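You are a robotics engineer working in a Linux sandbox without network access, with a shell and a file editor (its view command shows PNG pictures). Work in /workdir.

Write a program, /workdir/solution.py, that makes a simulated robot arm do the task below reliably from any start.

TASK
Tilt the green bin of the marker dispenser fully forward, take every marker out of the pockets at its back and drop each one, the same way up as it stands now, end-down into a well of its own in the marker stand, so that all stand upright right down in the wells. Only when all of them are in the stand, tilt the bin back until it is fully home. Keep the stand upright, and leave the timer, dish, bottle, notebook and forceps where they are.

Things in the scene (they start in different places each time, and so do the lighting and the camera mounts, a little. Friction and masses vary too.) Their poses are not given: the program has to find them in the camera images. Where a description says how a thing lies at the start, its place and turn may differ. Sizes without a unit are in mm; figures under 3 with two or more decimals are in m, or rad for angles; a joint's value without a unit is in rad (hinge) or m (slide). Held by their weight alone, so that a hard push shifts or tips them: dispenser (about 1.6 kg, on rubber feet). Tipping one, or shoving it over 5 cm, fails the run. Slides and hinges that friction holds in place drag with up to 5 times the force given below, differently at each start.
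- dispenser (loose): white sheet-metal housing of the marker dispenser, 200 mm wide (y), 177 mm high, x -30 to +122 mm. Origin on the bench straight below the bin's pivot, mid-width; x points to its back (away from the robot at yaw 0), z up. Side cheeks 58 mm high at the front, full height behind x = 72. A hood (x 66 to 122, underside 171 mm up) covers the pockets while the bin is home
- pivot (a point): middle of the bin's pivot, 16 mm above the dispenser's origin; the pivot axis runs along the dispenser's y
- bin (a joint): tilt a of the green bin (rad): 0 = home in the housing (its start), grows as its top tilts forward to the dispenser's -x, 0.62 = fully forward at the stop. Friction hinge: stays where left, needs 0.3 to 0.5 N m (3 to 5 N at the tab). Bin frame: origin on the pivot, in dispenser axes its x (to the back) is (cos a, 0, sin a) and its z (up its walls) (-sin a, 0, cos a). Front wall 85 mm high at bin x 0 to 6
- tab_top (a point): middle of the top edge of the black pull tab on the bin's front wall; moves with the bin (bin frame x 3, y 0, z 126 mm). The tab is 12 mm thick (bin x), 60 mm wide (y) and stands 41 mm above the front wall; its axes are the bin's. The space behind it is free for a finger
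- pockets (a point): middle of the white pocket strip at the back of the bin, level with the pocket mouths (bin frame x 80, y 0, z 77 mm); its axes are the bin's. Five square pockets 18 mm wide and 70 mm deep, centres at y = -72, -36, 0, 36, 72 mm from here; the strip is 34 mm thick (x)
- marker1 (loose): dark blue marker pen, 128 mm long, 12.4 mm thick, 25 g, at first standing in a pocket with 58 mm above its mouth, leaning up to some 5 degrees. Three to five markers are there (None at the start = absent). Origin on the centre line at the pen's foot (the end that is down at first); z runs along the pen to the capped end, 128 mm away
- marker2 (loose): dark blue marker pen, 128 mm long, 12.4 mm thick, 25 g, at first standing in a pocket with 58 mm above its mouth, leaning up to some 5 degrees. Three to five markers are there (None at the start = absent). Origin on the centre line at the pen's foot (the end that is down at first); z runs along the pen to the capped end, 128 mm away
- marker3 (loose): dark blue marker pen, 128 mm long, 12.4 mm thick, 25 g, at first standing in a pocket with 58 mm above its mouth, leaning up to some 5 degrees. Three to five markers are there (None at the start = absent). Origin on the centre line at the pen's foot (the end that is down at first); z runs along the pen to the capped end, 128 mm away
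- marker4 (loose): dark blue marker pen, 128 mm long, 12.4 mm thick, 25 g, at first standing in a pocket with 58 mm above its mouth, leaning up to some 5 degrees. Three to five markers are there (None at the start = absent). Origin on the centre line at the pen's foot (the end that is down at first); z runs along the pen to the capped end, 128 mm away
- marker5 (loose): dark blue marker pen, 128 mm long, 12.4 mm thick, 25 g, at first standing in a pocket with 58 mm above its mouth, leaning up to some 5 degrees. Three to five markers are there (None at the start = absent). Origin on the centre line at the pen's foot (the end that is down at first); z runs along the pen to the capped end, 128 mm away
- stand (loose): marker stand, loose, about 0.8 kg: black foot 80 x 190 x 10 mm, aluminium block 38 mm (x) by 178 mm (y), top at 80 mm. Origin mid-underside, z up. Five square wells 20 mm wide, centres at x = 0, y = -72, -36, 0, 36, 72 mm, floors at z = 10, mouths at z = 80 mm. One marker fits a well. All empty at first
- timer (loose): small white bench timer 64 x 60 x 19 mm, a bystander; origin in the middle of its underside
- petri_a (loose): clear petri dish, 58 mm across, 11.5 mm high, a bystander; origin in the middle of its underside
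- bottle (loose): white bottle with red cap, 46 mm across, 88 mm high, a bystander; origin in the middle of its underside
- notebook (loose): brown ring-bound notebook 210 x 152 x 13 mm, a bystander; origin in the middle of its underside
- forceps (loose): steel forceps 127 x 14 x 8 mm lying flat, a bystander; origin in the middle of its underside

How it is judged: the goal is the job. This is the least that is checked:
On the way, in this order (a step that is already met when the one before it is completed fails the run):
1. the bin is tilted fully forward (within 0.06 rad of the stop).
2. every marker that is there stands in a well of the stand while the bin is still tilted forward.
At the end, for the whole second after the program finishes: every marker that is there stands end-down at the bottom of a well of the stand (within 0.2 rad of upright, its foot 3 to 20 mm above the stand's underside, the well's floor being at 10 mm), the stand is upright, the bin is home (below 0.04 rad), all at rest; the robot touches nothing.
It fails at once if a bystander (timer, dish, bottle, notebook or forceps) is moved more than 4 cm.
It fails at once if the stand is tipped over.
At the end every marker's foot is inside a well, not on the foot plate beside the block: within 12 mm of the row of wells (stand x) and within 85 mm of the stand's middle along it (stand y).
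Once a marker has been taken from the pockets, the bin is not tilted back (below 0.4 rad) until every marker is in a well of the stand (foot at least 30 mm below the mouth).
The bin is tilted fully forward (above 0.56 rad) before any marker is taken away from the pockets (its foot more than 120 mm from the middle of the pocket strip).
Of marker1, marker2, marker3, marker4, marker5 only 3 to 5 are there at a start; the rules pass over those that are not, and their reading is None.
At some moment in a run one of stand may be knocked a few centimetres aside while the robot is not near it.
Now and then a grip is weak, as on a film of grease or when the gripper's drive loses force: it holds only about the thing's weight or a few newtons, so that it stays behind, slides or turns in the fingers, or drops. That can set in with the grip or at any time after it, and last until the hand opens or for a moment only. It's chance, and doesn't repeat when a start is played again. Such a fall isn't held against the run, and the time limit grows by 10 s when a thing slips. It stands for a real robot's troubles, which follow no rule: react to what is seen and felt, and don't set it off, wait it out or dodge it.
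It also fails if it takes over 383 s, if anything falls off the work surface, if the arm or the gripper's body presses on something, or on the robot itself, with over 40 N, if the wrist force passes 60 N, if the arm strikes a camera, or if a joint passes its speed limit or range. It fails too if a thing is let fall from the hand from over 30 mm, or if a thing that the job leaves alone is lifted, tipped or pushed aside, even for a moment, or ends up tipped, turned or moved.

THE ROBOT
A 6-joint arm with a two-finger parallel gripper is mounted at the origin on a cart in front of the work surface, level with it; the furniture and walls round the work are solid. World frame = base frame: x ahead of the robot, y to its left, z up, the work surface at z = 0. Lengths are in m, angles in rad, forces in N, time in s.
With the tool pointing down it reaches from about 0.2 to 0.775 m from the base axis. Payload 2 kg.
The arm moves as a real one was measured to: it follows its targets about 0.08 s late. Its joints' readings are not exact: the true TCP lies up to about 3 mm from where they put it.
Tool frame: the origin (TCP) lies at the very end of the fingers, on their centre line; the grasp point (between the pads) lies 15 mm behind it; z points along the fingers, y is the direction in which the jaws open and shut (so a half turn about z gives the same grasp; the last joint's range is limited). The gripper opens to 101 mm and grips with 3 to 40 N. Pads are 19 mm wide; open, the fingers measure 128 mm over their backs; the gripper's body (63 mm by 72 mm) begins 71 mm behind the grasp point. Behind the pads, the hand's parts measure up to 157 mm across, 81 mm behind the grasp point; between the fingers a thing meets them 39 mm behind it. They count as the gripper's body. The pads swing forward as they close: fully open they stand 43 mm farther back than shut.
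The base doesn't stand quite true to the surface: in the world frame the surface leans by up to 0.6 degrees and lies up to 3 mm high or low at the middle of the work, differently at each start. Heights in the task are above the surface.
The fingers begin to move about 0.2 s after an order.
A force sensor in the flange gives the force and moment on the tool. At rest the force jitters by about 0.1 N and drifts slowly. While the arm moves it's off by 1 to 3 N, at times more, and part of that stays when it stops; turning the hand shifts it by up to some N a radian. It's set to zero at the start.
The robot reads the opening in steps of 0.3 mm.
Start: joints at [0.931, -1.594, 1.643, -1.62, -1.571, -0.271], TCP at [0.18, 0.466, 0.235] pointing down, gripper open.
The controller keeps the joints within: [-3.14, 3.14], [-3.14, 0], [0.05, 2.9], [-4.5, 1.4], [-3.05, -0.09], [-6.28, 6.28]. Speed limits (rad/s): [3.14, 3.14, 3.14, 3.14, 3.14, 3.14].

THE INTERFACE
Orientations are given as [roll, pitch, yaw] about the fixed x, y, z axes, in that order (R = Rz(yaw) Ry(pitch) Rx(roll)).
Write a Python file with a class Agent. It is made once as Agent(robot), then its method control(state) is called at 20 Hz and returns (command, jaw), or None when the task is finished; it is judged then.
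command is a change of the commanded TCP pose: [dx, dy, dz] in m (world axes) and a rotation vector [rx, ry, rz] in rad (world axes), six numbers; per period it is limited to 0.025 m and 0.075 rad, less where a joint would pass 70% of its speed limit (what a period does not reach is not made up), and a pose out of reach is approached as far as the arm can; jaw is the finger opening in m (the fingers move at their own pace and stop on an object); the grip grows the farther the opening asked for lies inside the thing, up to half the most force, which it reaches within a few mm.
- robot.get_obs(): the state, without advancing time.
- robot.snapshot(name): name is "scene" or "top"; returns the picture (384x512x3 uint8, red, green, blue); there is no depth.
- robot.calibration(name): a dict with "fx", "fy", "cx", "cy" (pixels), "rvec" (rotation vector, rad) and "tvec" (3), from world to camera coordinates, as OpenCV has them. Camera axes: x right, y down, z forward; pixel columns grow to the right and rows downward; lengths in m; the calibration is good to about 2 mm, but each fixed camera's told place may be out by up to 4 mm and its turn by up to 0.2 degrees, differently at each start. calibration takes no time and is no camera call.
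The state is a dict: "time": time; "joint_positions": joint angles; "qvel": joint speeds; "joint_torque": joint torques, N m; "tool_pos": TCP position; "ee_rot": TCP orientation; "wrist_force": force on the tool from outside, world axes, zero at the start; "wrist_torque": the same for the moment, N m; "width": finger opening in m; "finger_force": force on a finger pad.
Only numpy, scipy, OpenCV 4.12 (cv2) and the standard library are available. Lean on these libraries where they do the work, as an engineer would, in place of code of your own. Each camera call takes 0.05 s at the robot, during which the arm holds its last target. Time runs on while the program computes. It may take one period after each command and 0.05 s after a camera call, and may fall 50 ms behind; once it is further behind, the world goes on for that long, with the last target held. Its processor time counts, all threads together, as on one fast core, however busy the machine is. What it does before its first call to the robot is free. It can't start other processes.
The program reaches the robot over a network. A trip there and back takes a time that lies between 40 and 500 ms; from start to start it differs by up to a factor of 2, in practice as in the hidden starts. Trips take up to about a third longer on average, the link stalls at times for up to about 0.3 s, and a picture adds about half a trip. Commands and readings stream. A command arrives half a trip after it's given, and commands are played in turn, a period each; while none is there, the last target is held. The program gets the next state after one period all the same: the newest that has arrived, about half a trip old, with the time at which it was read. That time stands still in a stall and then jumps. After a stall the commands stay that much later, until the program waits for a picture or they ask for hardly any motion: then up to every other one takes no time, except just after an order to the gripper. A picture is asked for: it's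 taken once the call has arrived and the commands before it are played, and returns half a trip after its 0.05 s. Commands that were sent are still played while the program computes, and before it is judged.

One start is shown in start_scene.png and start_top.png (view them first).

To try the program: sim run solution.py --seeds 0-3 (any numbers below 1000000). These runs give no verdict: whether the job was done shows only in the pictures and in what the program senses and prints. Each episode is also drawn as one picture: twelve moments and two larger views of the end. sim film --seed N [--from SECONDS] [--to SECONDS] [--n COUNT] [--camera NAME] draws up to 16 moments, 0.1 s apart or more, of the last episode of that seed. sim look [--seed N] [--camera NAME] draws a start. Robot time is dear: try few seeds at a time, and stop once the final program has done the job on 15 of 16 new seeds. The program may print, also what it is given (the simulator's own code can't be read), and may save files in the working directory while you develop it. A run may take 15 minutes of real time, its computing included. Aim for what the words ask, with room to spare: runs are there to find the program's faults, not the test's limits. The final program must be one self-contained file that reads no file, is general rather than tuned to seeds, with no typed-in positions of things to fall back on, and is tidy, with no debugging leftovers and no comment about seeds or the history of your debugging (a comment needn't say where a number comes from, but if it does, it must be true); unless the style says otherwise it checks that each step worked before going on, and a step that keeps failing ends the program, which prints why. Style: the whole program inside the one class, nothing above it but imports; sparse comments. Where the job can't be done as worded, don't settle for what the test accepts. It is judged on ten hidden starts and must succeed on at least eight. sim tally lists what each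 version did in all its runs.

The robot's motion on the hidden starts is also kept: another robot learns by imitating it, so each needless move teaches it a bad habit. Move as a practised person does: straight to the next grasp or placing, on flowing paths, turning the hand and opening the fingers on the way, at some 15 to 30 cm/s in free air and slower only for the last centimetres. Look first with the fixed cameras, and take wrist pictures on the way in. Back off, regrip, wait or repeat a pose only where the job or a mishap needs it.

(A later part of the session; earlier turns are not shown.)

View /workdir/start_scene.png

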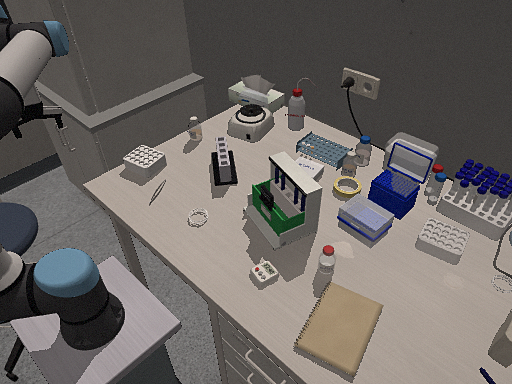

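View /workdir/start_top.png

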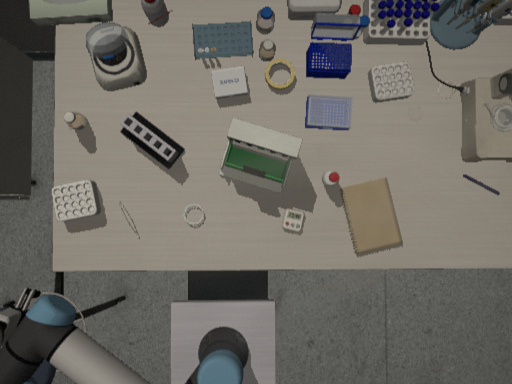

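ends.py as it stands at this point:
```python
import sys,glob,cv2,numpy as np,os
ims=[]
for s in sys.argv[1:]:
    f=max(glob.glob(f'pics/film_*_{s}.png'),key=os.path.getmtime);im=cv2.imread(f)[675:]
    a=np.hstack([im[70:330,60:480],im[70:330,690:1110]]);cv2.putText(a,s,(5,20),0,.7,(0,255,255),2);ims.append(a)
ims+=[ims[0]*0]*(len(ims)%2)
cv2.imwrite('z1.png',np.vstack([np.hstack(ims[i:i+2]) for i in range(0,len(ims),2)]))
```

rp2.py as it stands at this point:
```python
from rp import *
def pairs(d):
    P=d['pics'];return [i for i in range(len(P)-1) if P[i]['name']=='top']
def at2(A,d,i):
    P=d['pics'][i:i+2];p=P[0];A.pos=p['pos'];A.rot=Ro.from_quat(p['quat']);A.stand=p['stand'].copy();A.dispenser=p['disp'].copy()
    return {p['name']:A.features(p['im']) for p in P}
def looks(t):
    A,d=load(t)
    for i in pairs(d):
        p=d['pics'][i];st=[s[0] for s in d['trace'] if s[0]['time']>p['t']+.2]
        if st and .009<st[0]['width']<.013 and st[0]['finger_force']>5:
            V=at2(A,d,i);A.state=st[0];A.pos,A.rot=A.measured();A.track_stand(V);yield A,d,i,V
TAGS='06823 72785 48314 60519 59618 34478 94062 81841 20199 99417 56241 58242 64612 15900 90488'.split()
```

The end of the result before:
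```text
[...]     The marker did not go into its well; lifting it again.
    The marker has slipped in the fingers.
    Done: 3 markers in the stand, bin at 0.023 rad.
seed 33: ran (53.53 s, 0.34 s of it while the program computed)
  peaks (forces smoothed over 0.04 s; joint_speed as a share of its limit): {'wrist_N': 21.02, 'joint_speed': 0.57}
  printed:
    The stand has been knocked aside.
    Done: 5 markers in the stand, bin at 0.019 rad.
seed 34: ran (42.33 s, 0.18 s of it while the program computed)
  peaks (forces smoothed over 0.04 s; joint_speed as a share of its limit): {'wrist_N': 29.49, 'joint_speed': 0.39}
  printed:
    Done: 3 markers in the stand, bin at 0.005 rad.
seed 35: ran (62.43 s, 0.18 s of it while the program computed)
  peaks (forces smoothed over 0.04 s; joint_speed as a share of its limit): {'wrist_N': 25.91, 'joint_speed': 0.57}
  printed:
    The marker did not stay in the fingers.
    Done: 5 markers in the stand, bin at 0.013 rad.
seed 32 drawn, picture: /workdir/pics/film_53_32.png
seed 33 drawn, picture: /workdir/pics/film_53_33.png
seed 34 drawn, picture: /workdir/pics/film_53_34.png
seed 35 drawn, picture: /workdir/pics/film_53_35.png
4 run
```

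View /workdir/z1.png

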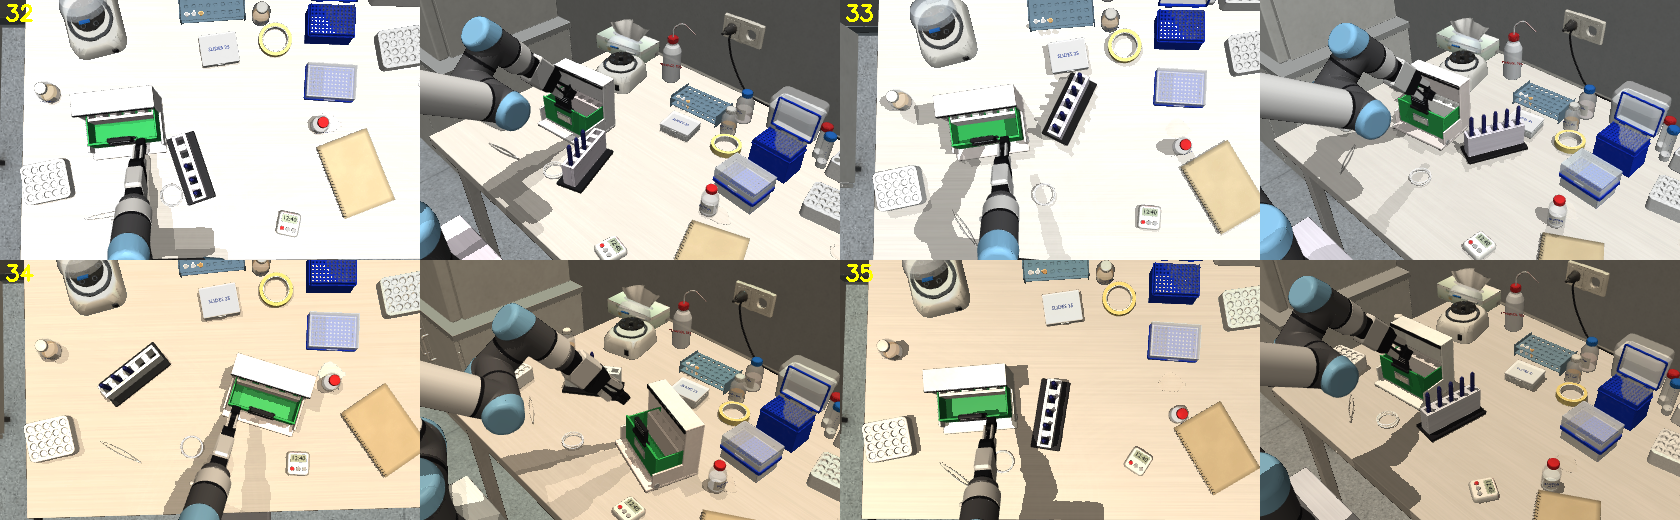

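```bash
cd /workdir && sim run solution.py --seeds 36-39; python3 ends.py 36 37 38 39; sim film --seed 32 --n 16 --camera top
```

View /workdir/z1.png

View /workdir/pics/film_53_32.png

```text
seed 36: ran (47.67 s, 0.17 s of it while the program computed)
  peaks (forces smoothed over 0.04 s; joint_speed as a share of its limit): {'wrist_N': 17.69, 'joint_speed': 0.54}
  printed:
    Done: 4 markers in the stand, bin at 0.009 rad.
seed 37: ran (55.72 s, 0.21 s of it while the program computed)
  peaks (forces smoothed over 0.04 s; joint_speed as a share of its limit): {'wrist_N': 23.21, 'joint_speed': 0.5}
  printed:
    Done: 5 markers in the stand, bin at 0.016 rad.
seed 38: ran (70.62 s, 0.17 s of it while the program computed)
  peaks (forces smoothed over 0.04 s; joint_speed as a share of its limit): {'wrist_N': 25.97, 'joint_speed': 0.57}
  printed:
    The marker did not stay in the fingers.
    The marker did not stay in the fingers.
    Done: 5 markers in the stand, bin at 0.014 rad.
seed 39: ran (48.73 s, 0.21 s of it while the program computed)
  peaks (forces smoothed over 0.04 s; joint_speed as a share of its limit): {'wrist_N': 19.1, 'joint_speed': 0.57}
  printed:
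    Done: 4 markers in the stand, bin at 0.002 rad.
seed 36 drawn, picture: /workdir/pics/film_57_36.png
seed 37 drawn, picture: /workdir/pics/film_57_37.png
seed 38 drawn, picture: /workdir/pics/film_57_38.png
seed 39 drawn, picture: /workdir/pics/film_57_39.png
4 run
picture: /workdir/pics/part_4_32.png
```

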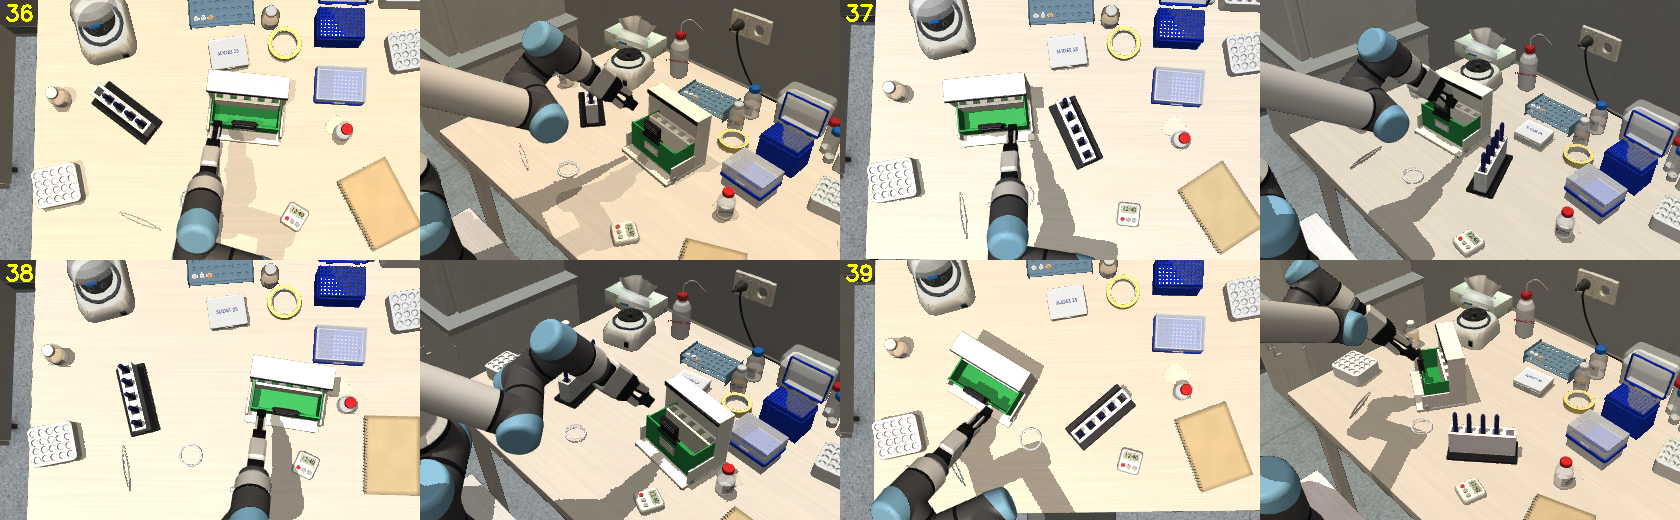

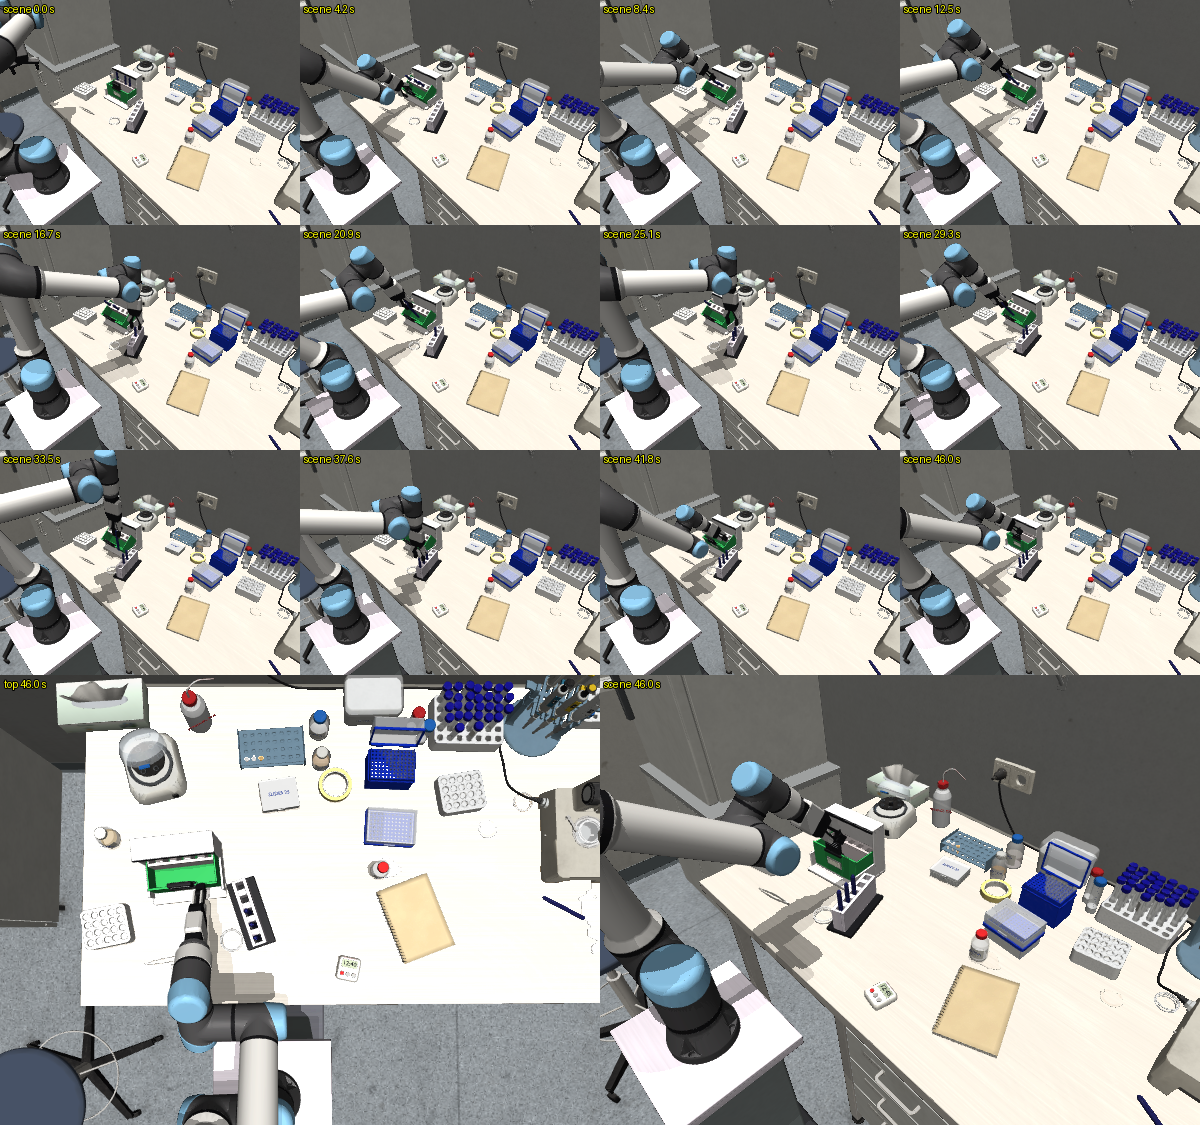

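```bash
cd /workdir && for s in 24 25 26 27 29 30 32 34 36 39; do p=$(sim look --seed $s --camera scene | awk '{print $2}'); cp $p sc$s.png; done; python3 - <<'E'
import cv2,numpy as np
I=[]
for s,n in zip((24,25,26,27,29,30,32,34,36,39),(4,3,4,3,4,3,3,3,4,4)):
    im=cv2.imread(f'sc{s}.png');b,g,r=cv2.split(im.astype(int));y,x=np.median(np.argwhere(g-np.maximum(r,b)>20),0).astype(int)
    z=cv2.resize(im[y-55:y+25,x-35:x+45],None,fx=4.5,fy=4.5,interpolation=cv2.INTER_CUBIC);z=(255*(z/255)**.7).astype(np.uint8);cv2.putText(z,f'{s}: {n}',(5,25),0,.8,(0,0,255),2);I.append(z)
cv2.imwrite('z1.png',np.vstack([np.hstack(I[:5]),np.hstack(I[5:])]))
E
sim tally | tail -25; head -8 solution.py; grep -n "#\|open(\|print" solution.py; wc -l solution.py
```

View /workdir/z1.png

```text
version 1, grab.py: 2 runs, on seeds 1-2; peak wrist force 0 N, highest fall 0 mm, largest shift of a thing to be left alone 0 mm
version 2, grab.py: 10 runs, on seeds 3-12; peak wrist force 0 N, highest fall 0 mm, largest shift of a thing to be left alone 0 mm
version 3, dev.py: 1 runs, on seeds 1; peak wrist force 17 N, highest fall 0 mm, largest shift of a thing to be left alone 0 mm
version 4, dev.py: 4 runs, on seeds 2-5; peak wrist force 65 N, highest fall 1 mm, largest shift of a thing to be left alone 0 mm
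version 5, dev.py: 2 runs, on seeds 2-3; peak wrist force 48 N, highest fall 1 mm, largest shift of a thing to be left alone 1 mm
version 6, dev.py: 4 runs, on seeds 4-7; peak wrist force 62 N, highest fall 139 mm, largest shift of a thing to be left alone 0 mm
version 7, dev.py: 4 runs, on seeds 8-11; peak wrist force 28 N, highest fall 1 mm, largest shift of a thing to be left alone 0 mm
version 8, dev.py: 4 runs, on seeds 13-16; peak wrist force 29 N, highest fall 0 mm, largest shift of a thing to be left alone 62 mm
version 9, dev.py: 3 runs, on seeds 17-19; peak wrist force 26 N, highest fall 136 mm, largest shift of a thing to be left alone 9 mm
version 10, solution.py: 4 runs, on seeds 20-23; peak wrist force 33 N, highest fall 1 mm, largest shift of a thing to be left alone 0 mm
version 11, dev.py: 3 runs, on seeds 206,208,239; peak wrist force 29 N, highest fall 2 mm, largest shift of a thing to be left alone 0 mm
version 12, solution.py as it stands: 16 runs, on seeds 24-39; peak wrist force 31 N, highest fall 2 mm, largest shift of a thing to be left alone 14 mm
import cv2
import numpy as np
from scipy.ndimage import convolve1d, map_coordinates
from scipy.spatial.transform import Rotation


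class Agent:
    """Tilts the dispenser's bin forward, moves its markers to the stand and tilts the bin home.
27:        # Boxes: part, x range, y range, z range (mm), material.
47:        # Points on the outside of the hand in the tool frame, from the finger tips to the wrist.
73:            print("Stopped:", why)
79:    # ---- geometry and cameras
176:    # ---- seeing
312:            # A fit weakened by shadow may confirm the known pose, but not replace it.
315:            print("The stand has been knocked aside.")
375:        # The first pass treats shadow as bench, so that it does not take a shadow's edge for the marker's.
448:            # The foot is where the shaft stops looking as it does next to the fingers.
484:        # Either tip is an end of the marker; its height and the slope are read from both pictures.
505:        # The foot has a light blue plug; a steep marker is taken to have landed on it.
512:    # ---- moving
631:    # ---- the bin
703:                # Aiming a little inside the measured radius gives a steady press towards the pivot.
711:    # ---- the markers
823:        # A lighter grip lets the marker slide up between the pads if it meets the rim.
855:                print("The marker or the stand is not seen well; looking from elsewhere.")
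858:                print("The marker has slipped in the fingers.")
864:                # A knock after the inspection would have left the marker beside its well.
870:            print("The marker did not go into its well; lifting it again.")
924:            # The finger tips swing forward as they close.
992:                    print("The marker did not stay in the fingers.")
1012:                    print("Picking up a fallen marker.")
1020:        print(f"Done: {total} markers in the stand, bin at {self.dispenser[4]:.3f} rad.")
1020 solution.py
```

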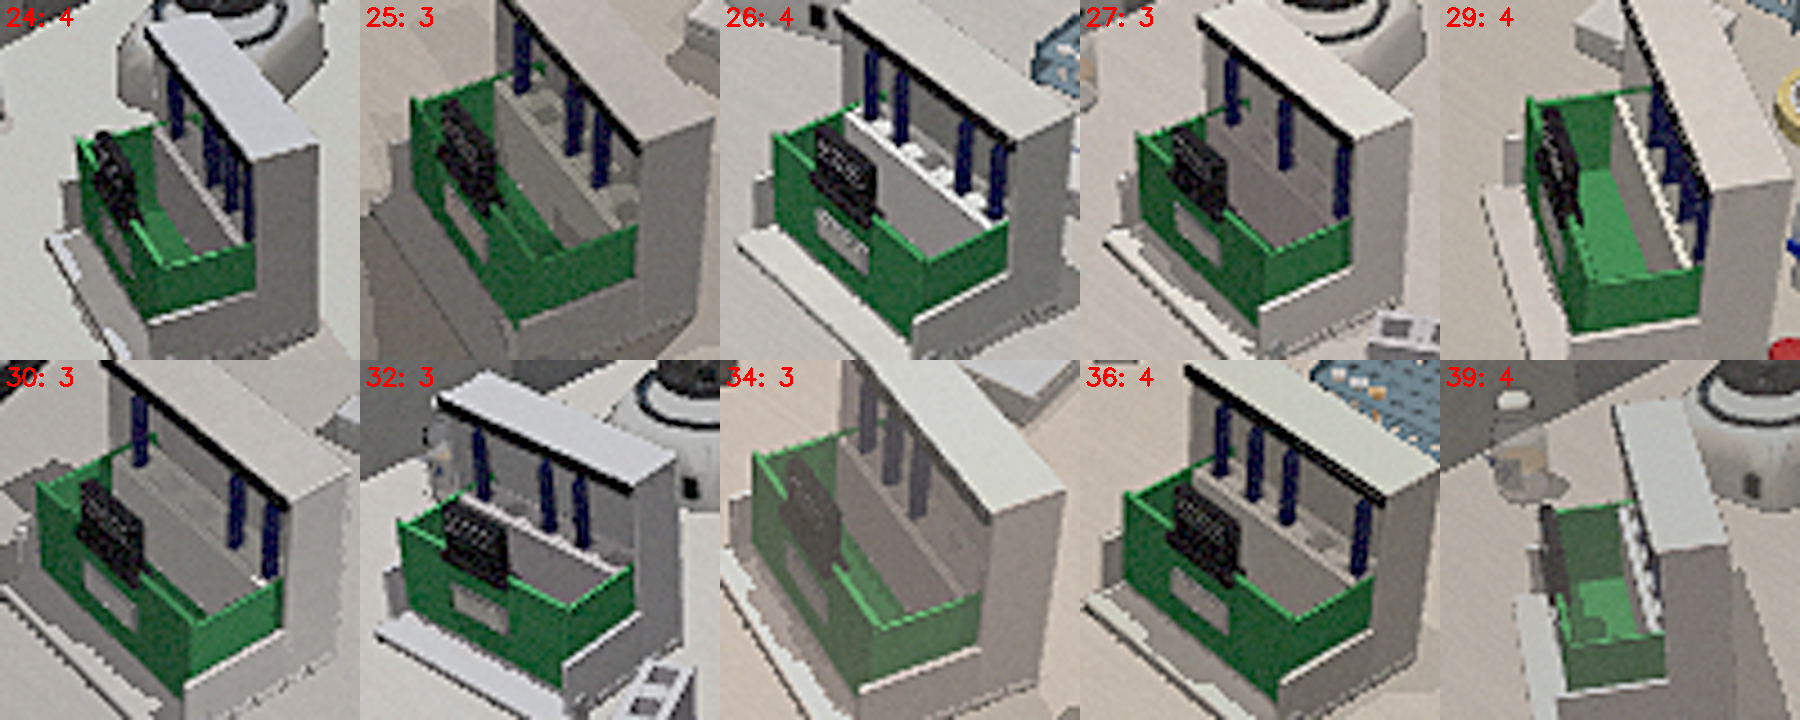

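```bash
cd /workdir && sim tally --help; cat > df.py <<'E'
from rp2 import *
rows=[]
for t in sys.argv[1:]:
    A,d=load(t);P=[p for p in d['pics'] if p['name']=='top'];a,b=P[0]['im'][...,::-1],P[-1]['im'][...,::-1]
    rows.append(np.hstack([a,b,np.clip(128+2*(b.astype(int)-a),0,255).astype(np.uint8)])[:330])
cv2.imwrite('z1.png',np.vstack(rows))
E
python3 df.py 58242 64612 15900 90488
```

View /workdir/z1.png

```text
usage: sim tally [-h] [program]

positional arguments:
  program

options:
  -h, --help  show this help message and exit
```

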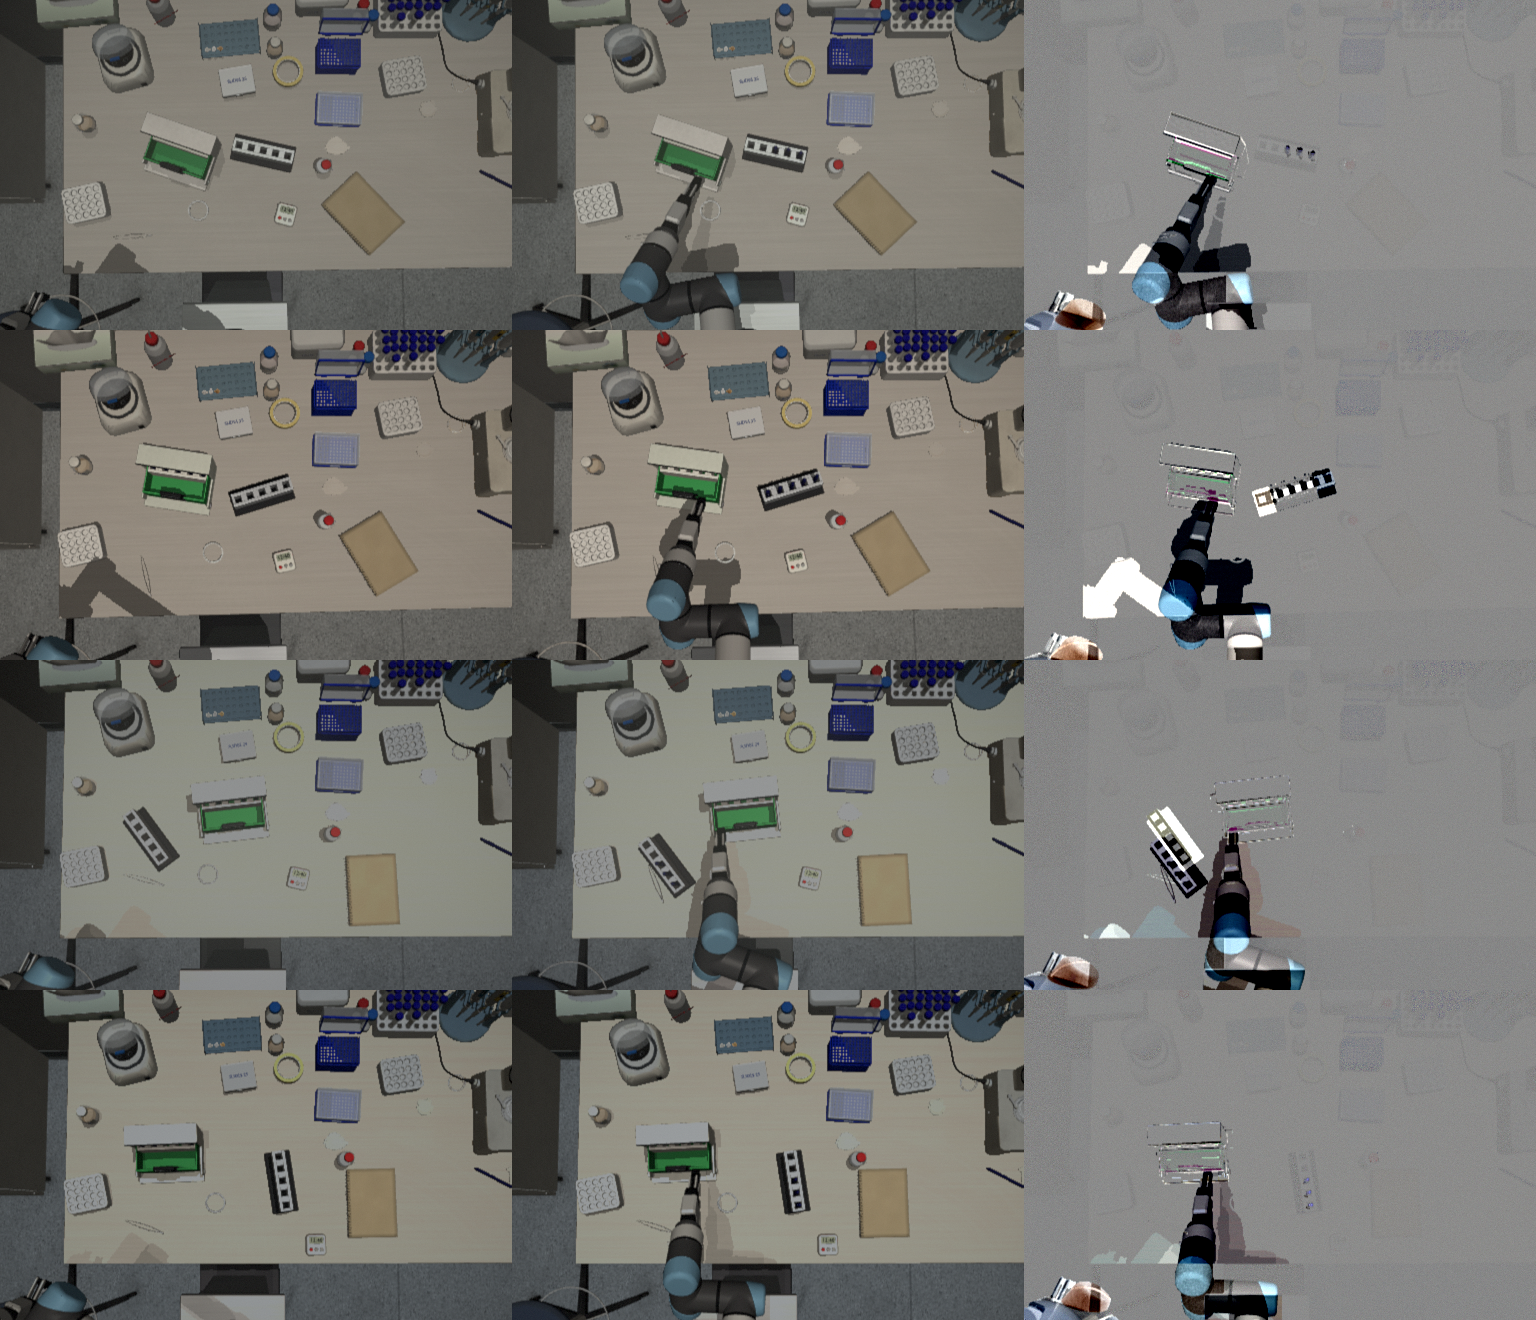

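```bash
cd /workdir && p=$(sim film --seed 15 --from 32 --to 39 --n 12 --camera top | awk '{print $2}'); cp $p z2.png; for s in $(seq 24 39); do p=$(sim film --seed $s --n 2 --camera top | awk '{print $2}'); cp $p se$s.png; done; python3 - <<'E'
import cv2,numpy as np
I=[]
for s in range(24,40):
    im=cv2.imread(f'se{s}.png')
    if s==24:print(im.shape)
E
```

View /workdir/z2.png

View /workdir/se32.png

```text
(450, 1200, 3)
```

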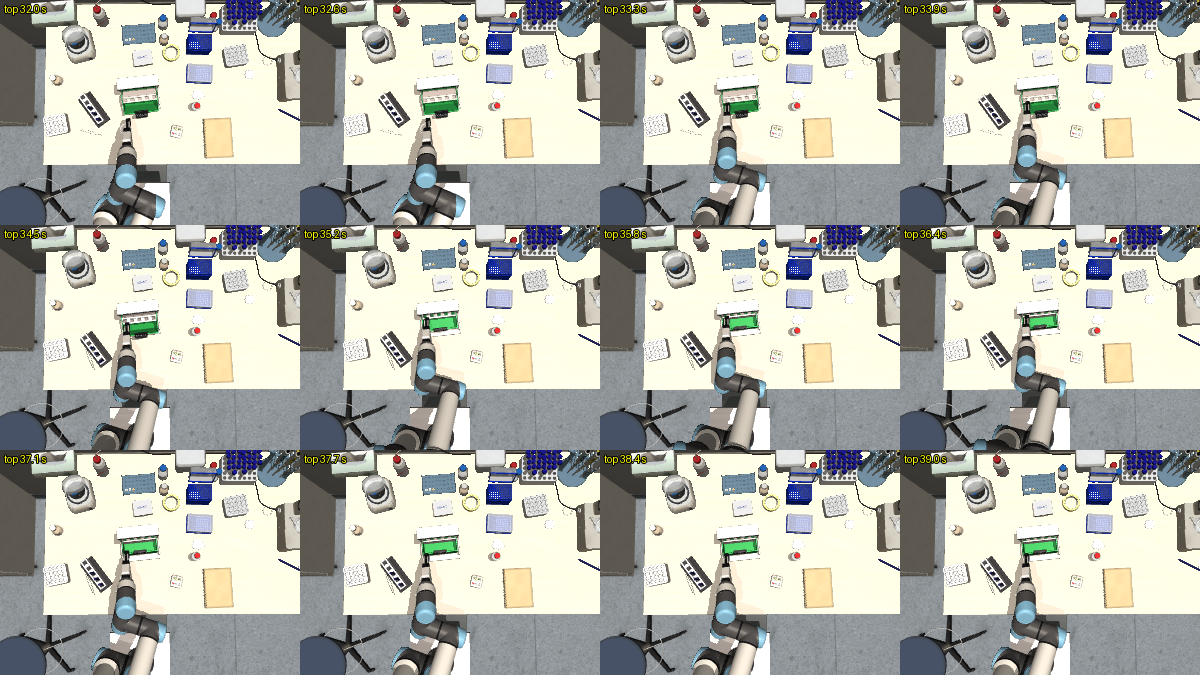

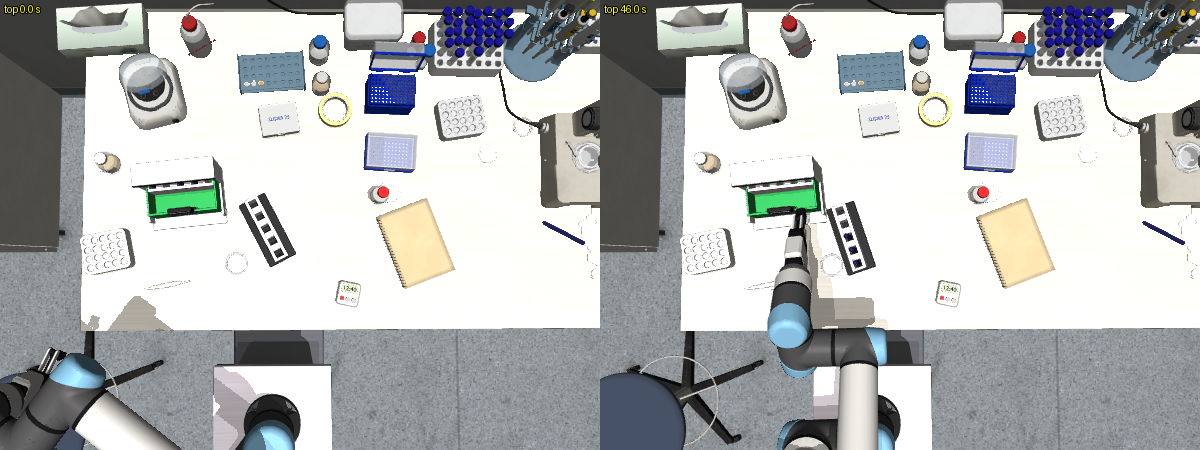

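```bash
cd /workdir && p=$(sim film --seed 32 --from 25 --to 32.5 --n 16 --camera top | awk '{print $2}'); python3 - $p <<'E'
import cv2,numpy as np,sys
im=cv2.imread(sys.argv[1]);h,w=im.shape[0]//4,im.shape[1]//4;T=[]
for k in range(16):
    t=im[k//4*h:(k//4+1)*h,k%4*w:(k%4+1)*w];z=cv2.resize(t[75:155,75:165],None,fx=4,fy=4,interpolation=cv2.INTER_CUBIC);z[:14,:70]=t[:14,:70];cv2.drawMarker(z,(int((118-75+.3)*4),int((131.5-75)*4)),(0,0,255),0,8);T.append(z)
cv2.imwrite('z2.png',np.vstack([np.hstack(T[i:i+4]) for i in range(0,16,4)]))
D=[]
for s in range(24,40):
    im=cv2.imread(f'se{s}.png').astype(int);D.append(np.clip(128+2*(im[:,600:]-im[:,:600]),0,255).astype(np.uint8)[120:340,70:500]);cv2.putText(D[-1],str(s),(5,20),0,.7,(0,0,255),2)
cv2.imwrite('z1.png',np.vstack([np.hstack(D[i:i+4]) for i in range(0,16,4)]))
E
```

View /workdir/z2.png

View /workdir/z1.png

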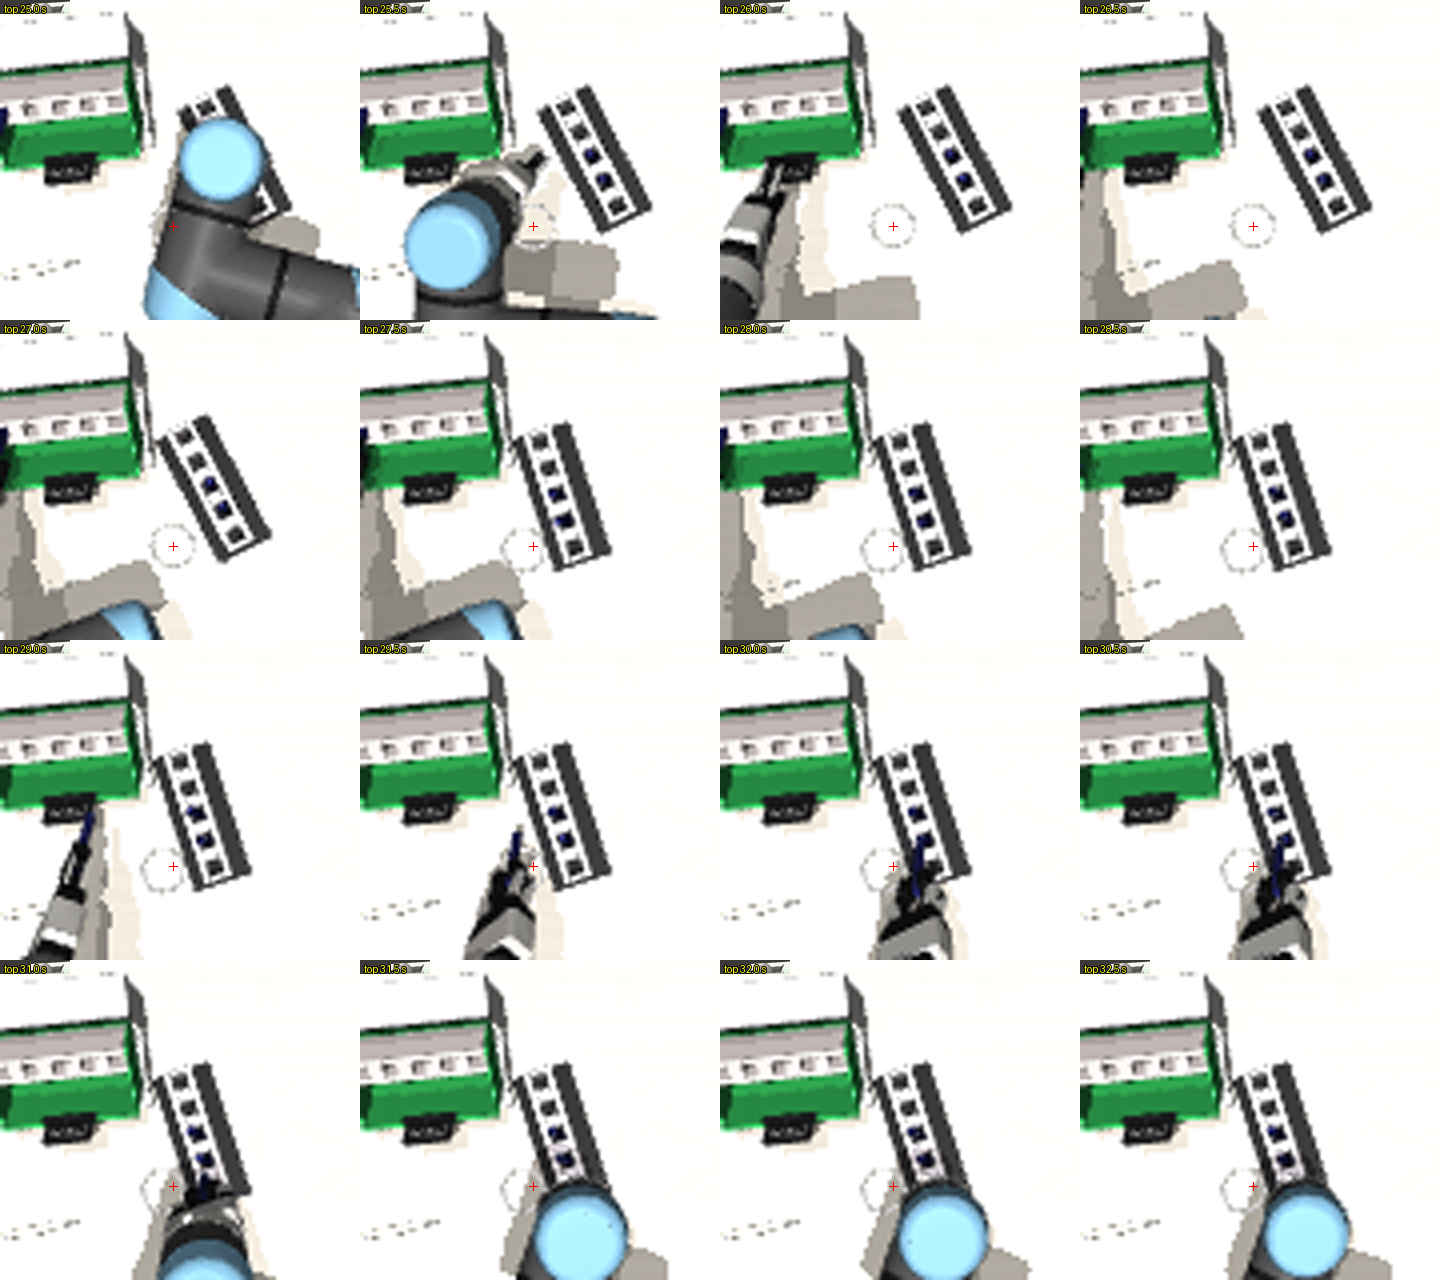

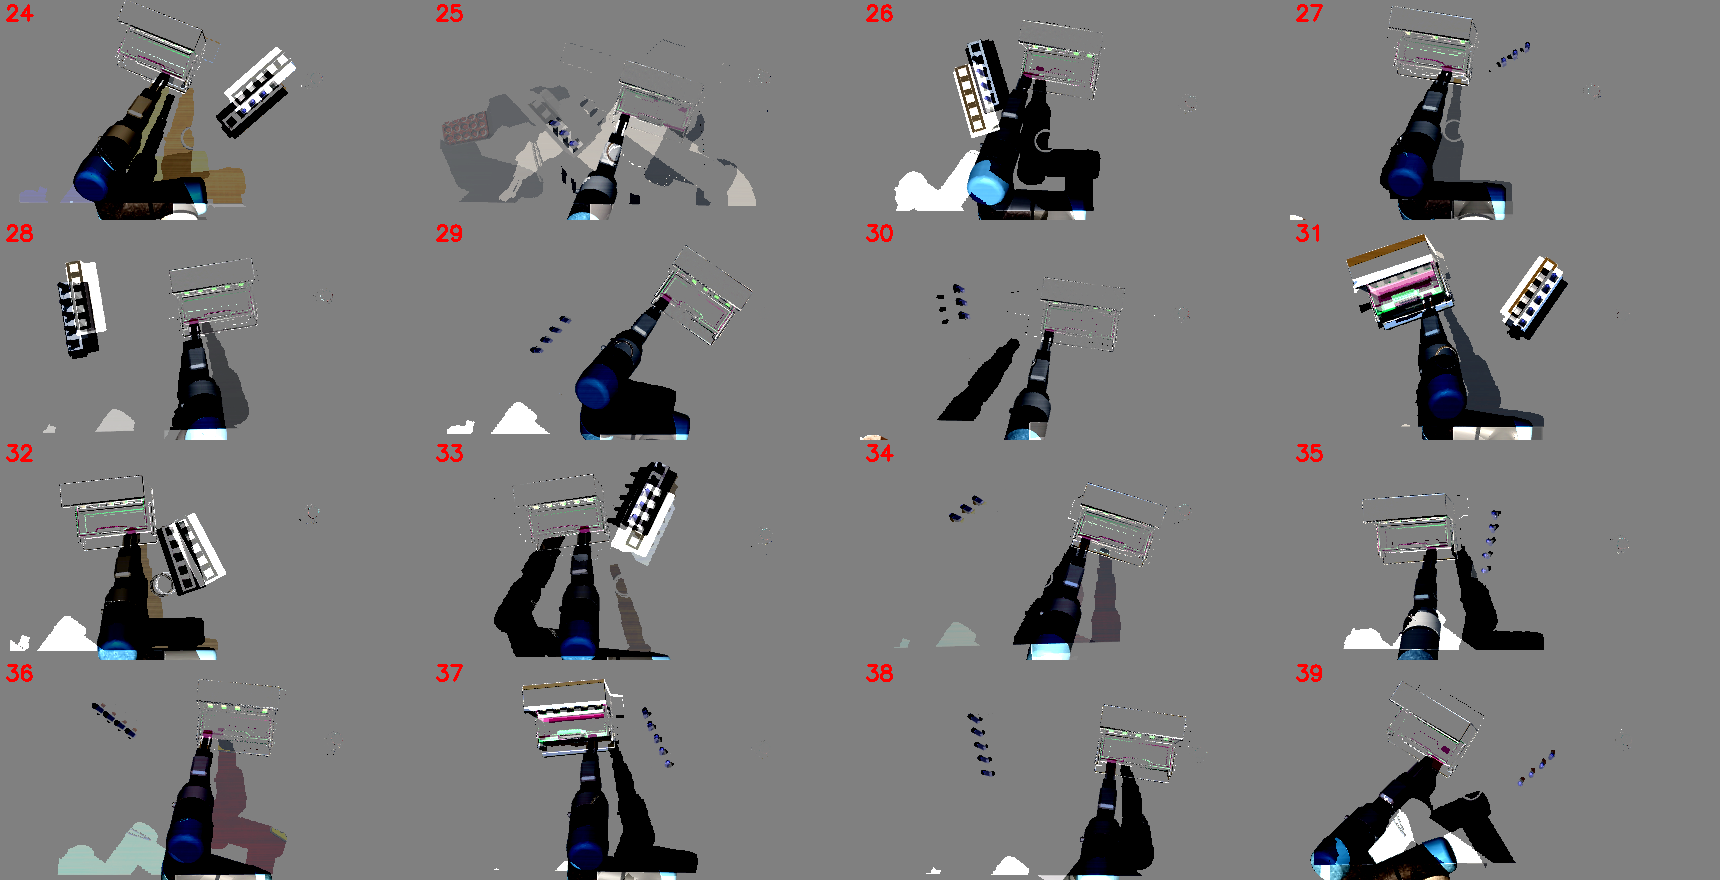

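```bash
cd /workdir && p=$(sim film --seed 31 --from 2.5 --to 13.75 --n 16 --camera scene | awk '{print $2}'); python3 - $p <<'E'
import cv2,numpy as np,sys
im=cv2.imread(sys.argv[1]);h,w=im.shape[0]//4,im.shape[1]//4;T=[]
for k in range(16):
    t=im[k//4*h:(k//4+1)*h,k%4*w:(k%4+1)*w];z=cv2.resize(t[50:125,70:160],None,fx=4,fy=4,interpolation=cv2.INTER_CUBIC);z[:14,:80]=t[:14,:80];T.append(z)
cv2.imwrite('z2.png',np.vstack([np.hstack(T[i:i+4]) for i in range(0,16,4)]))
cv2.imwrite('z1.png',np.vstack([np.hstack([cv2.resize(cv2.imread(f'se{s}.png')[120:270,o+90:o+270],None,fx=4,fy=4,interpolation=cv2.INTER_CUBIC) for o in (0,600)]) for s in (31,37)]))
E
```

View /workdir/z2.png

View /workdir/z1.png

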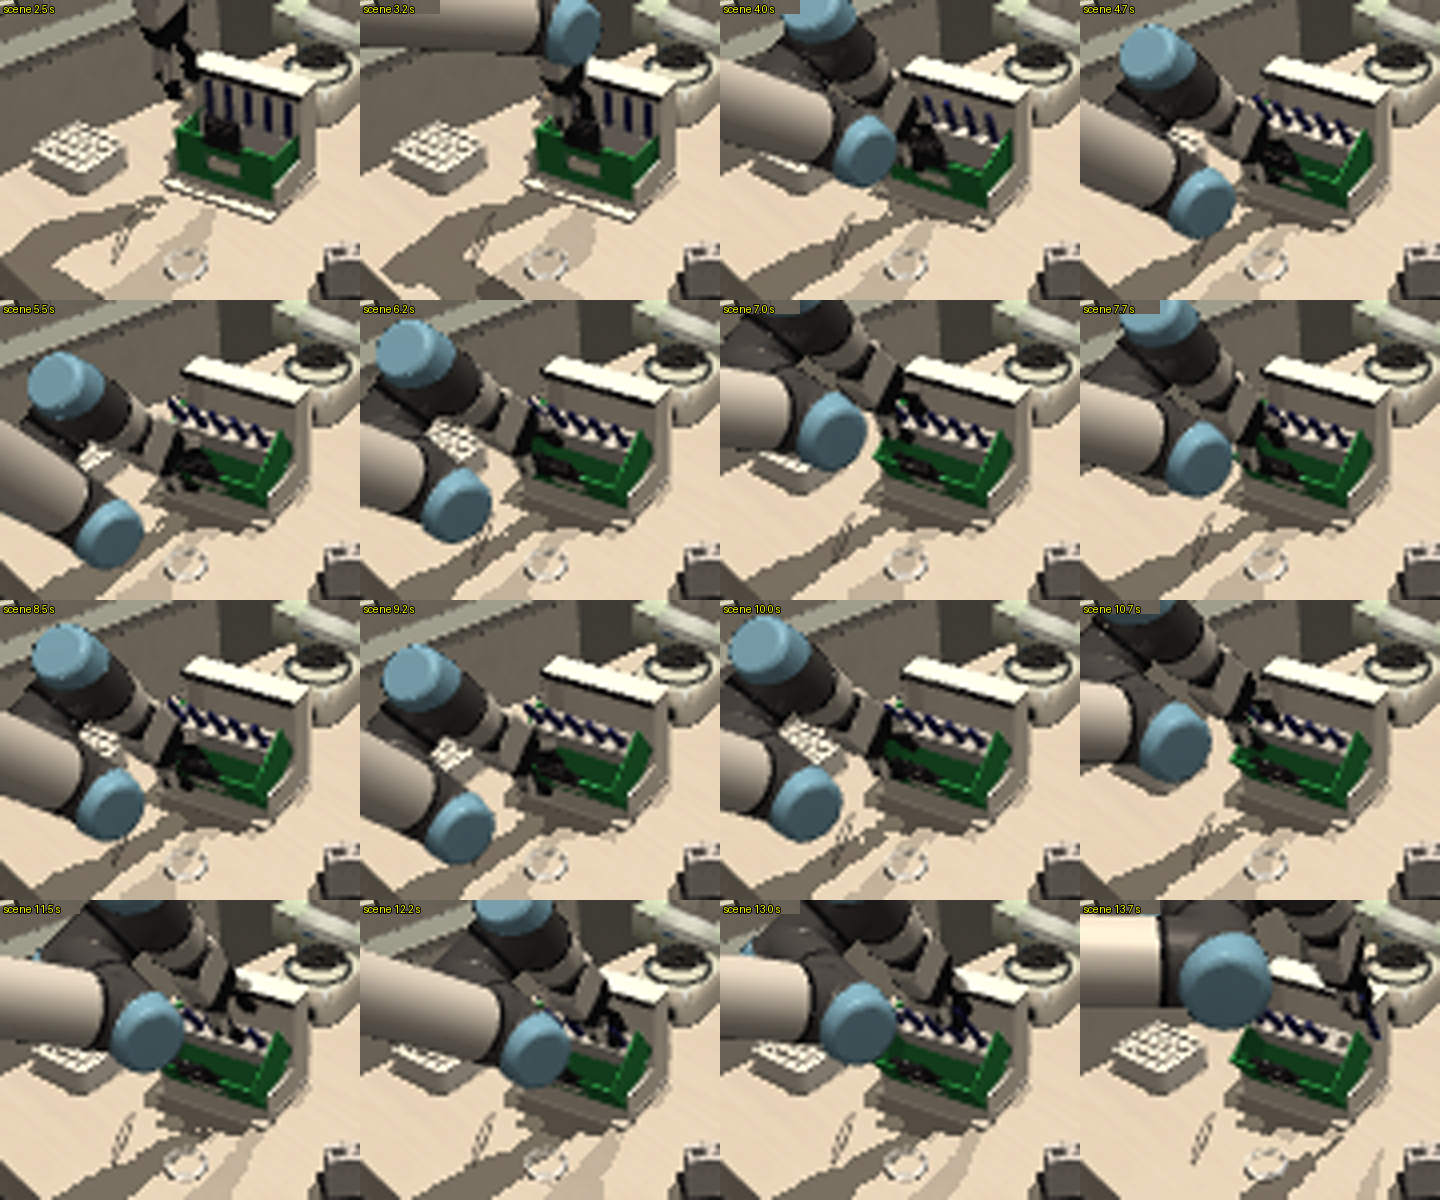

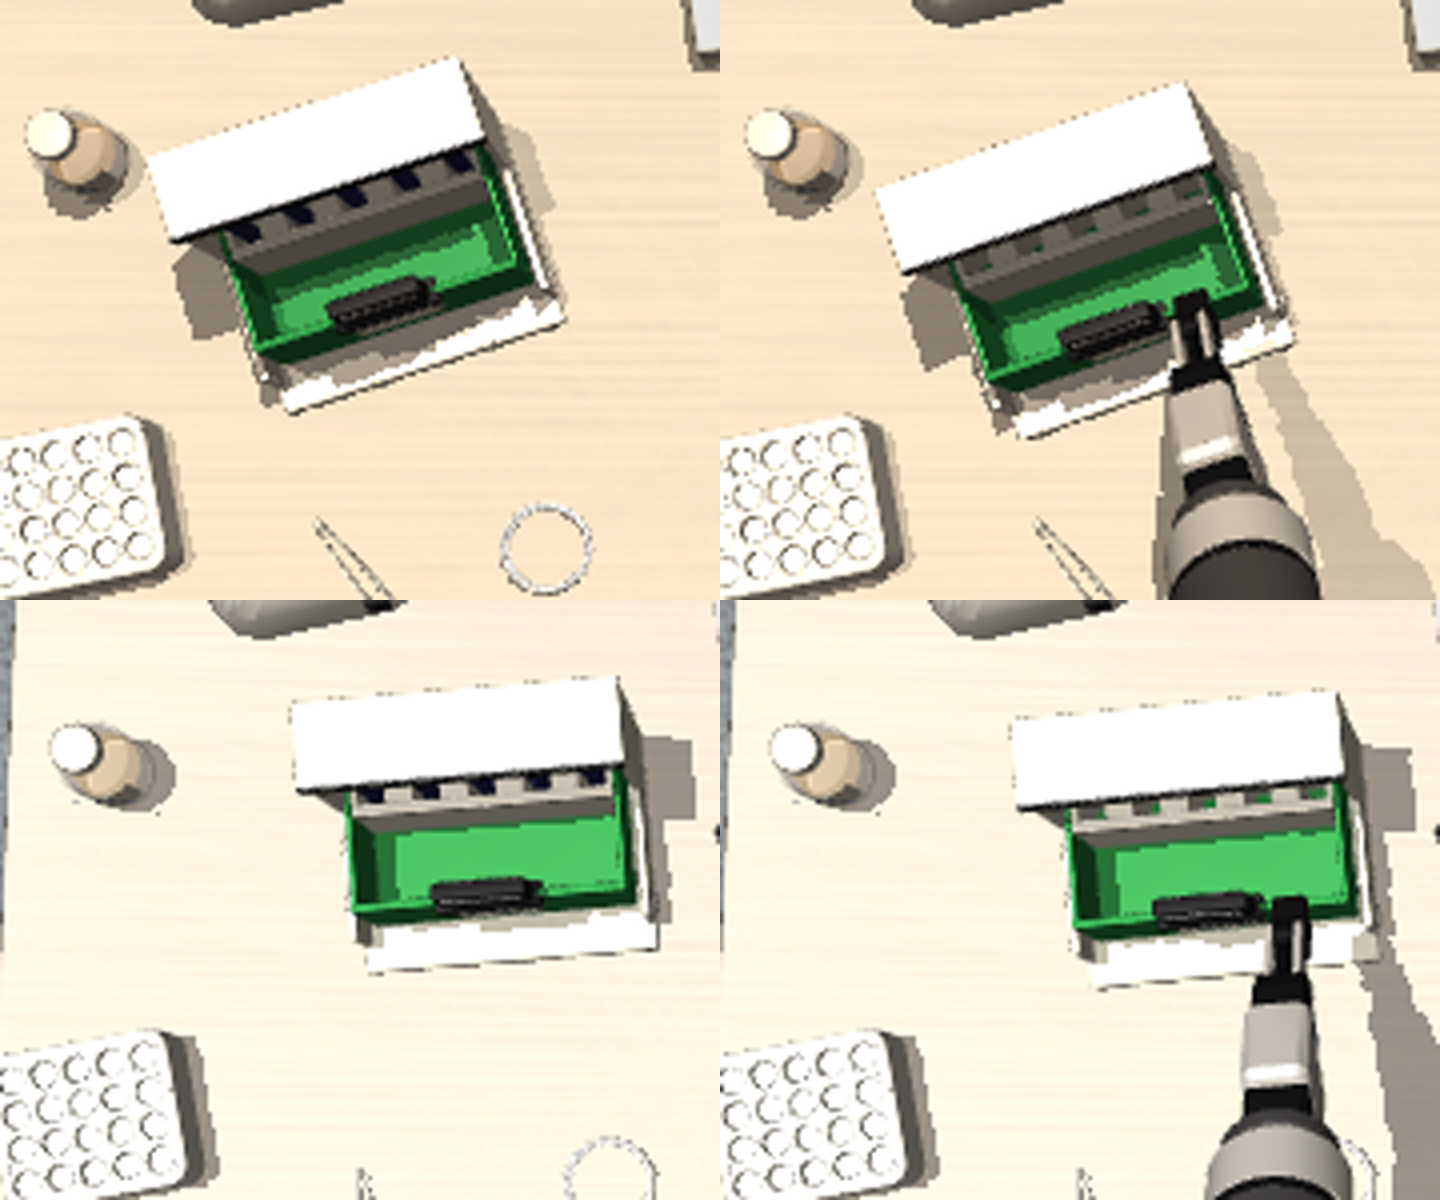

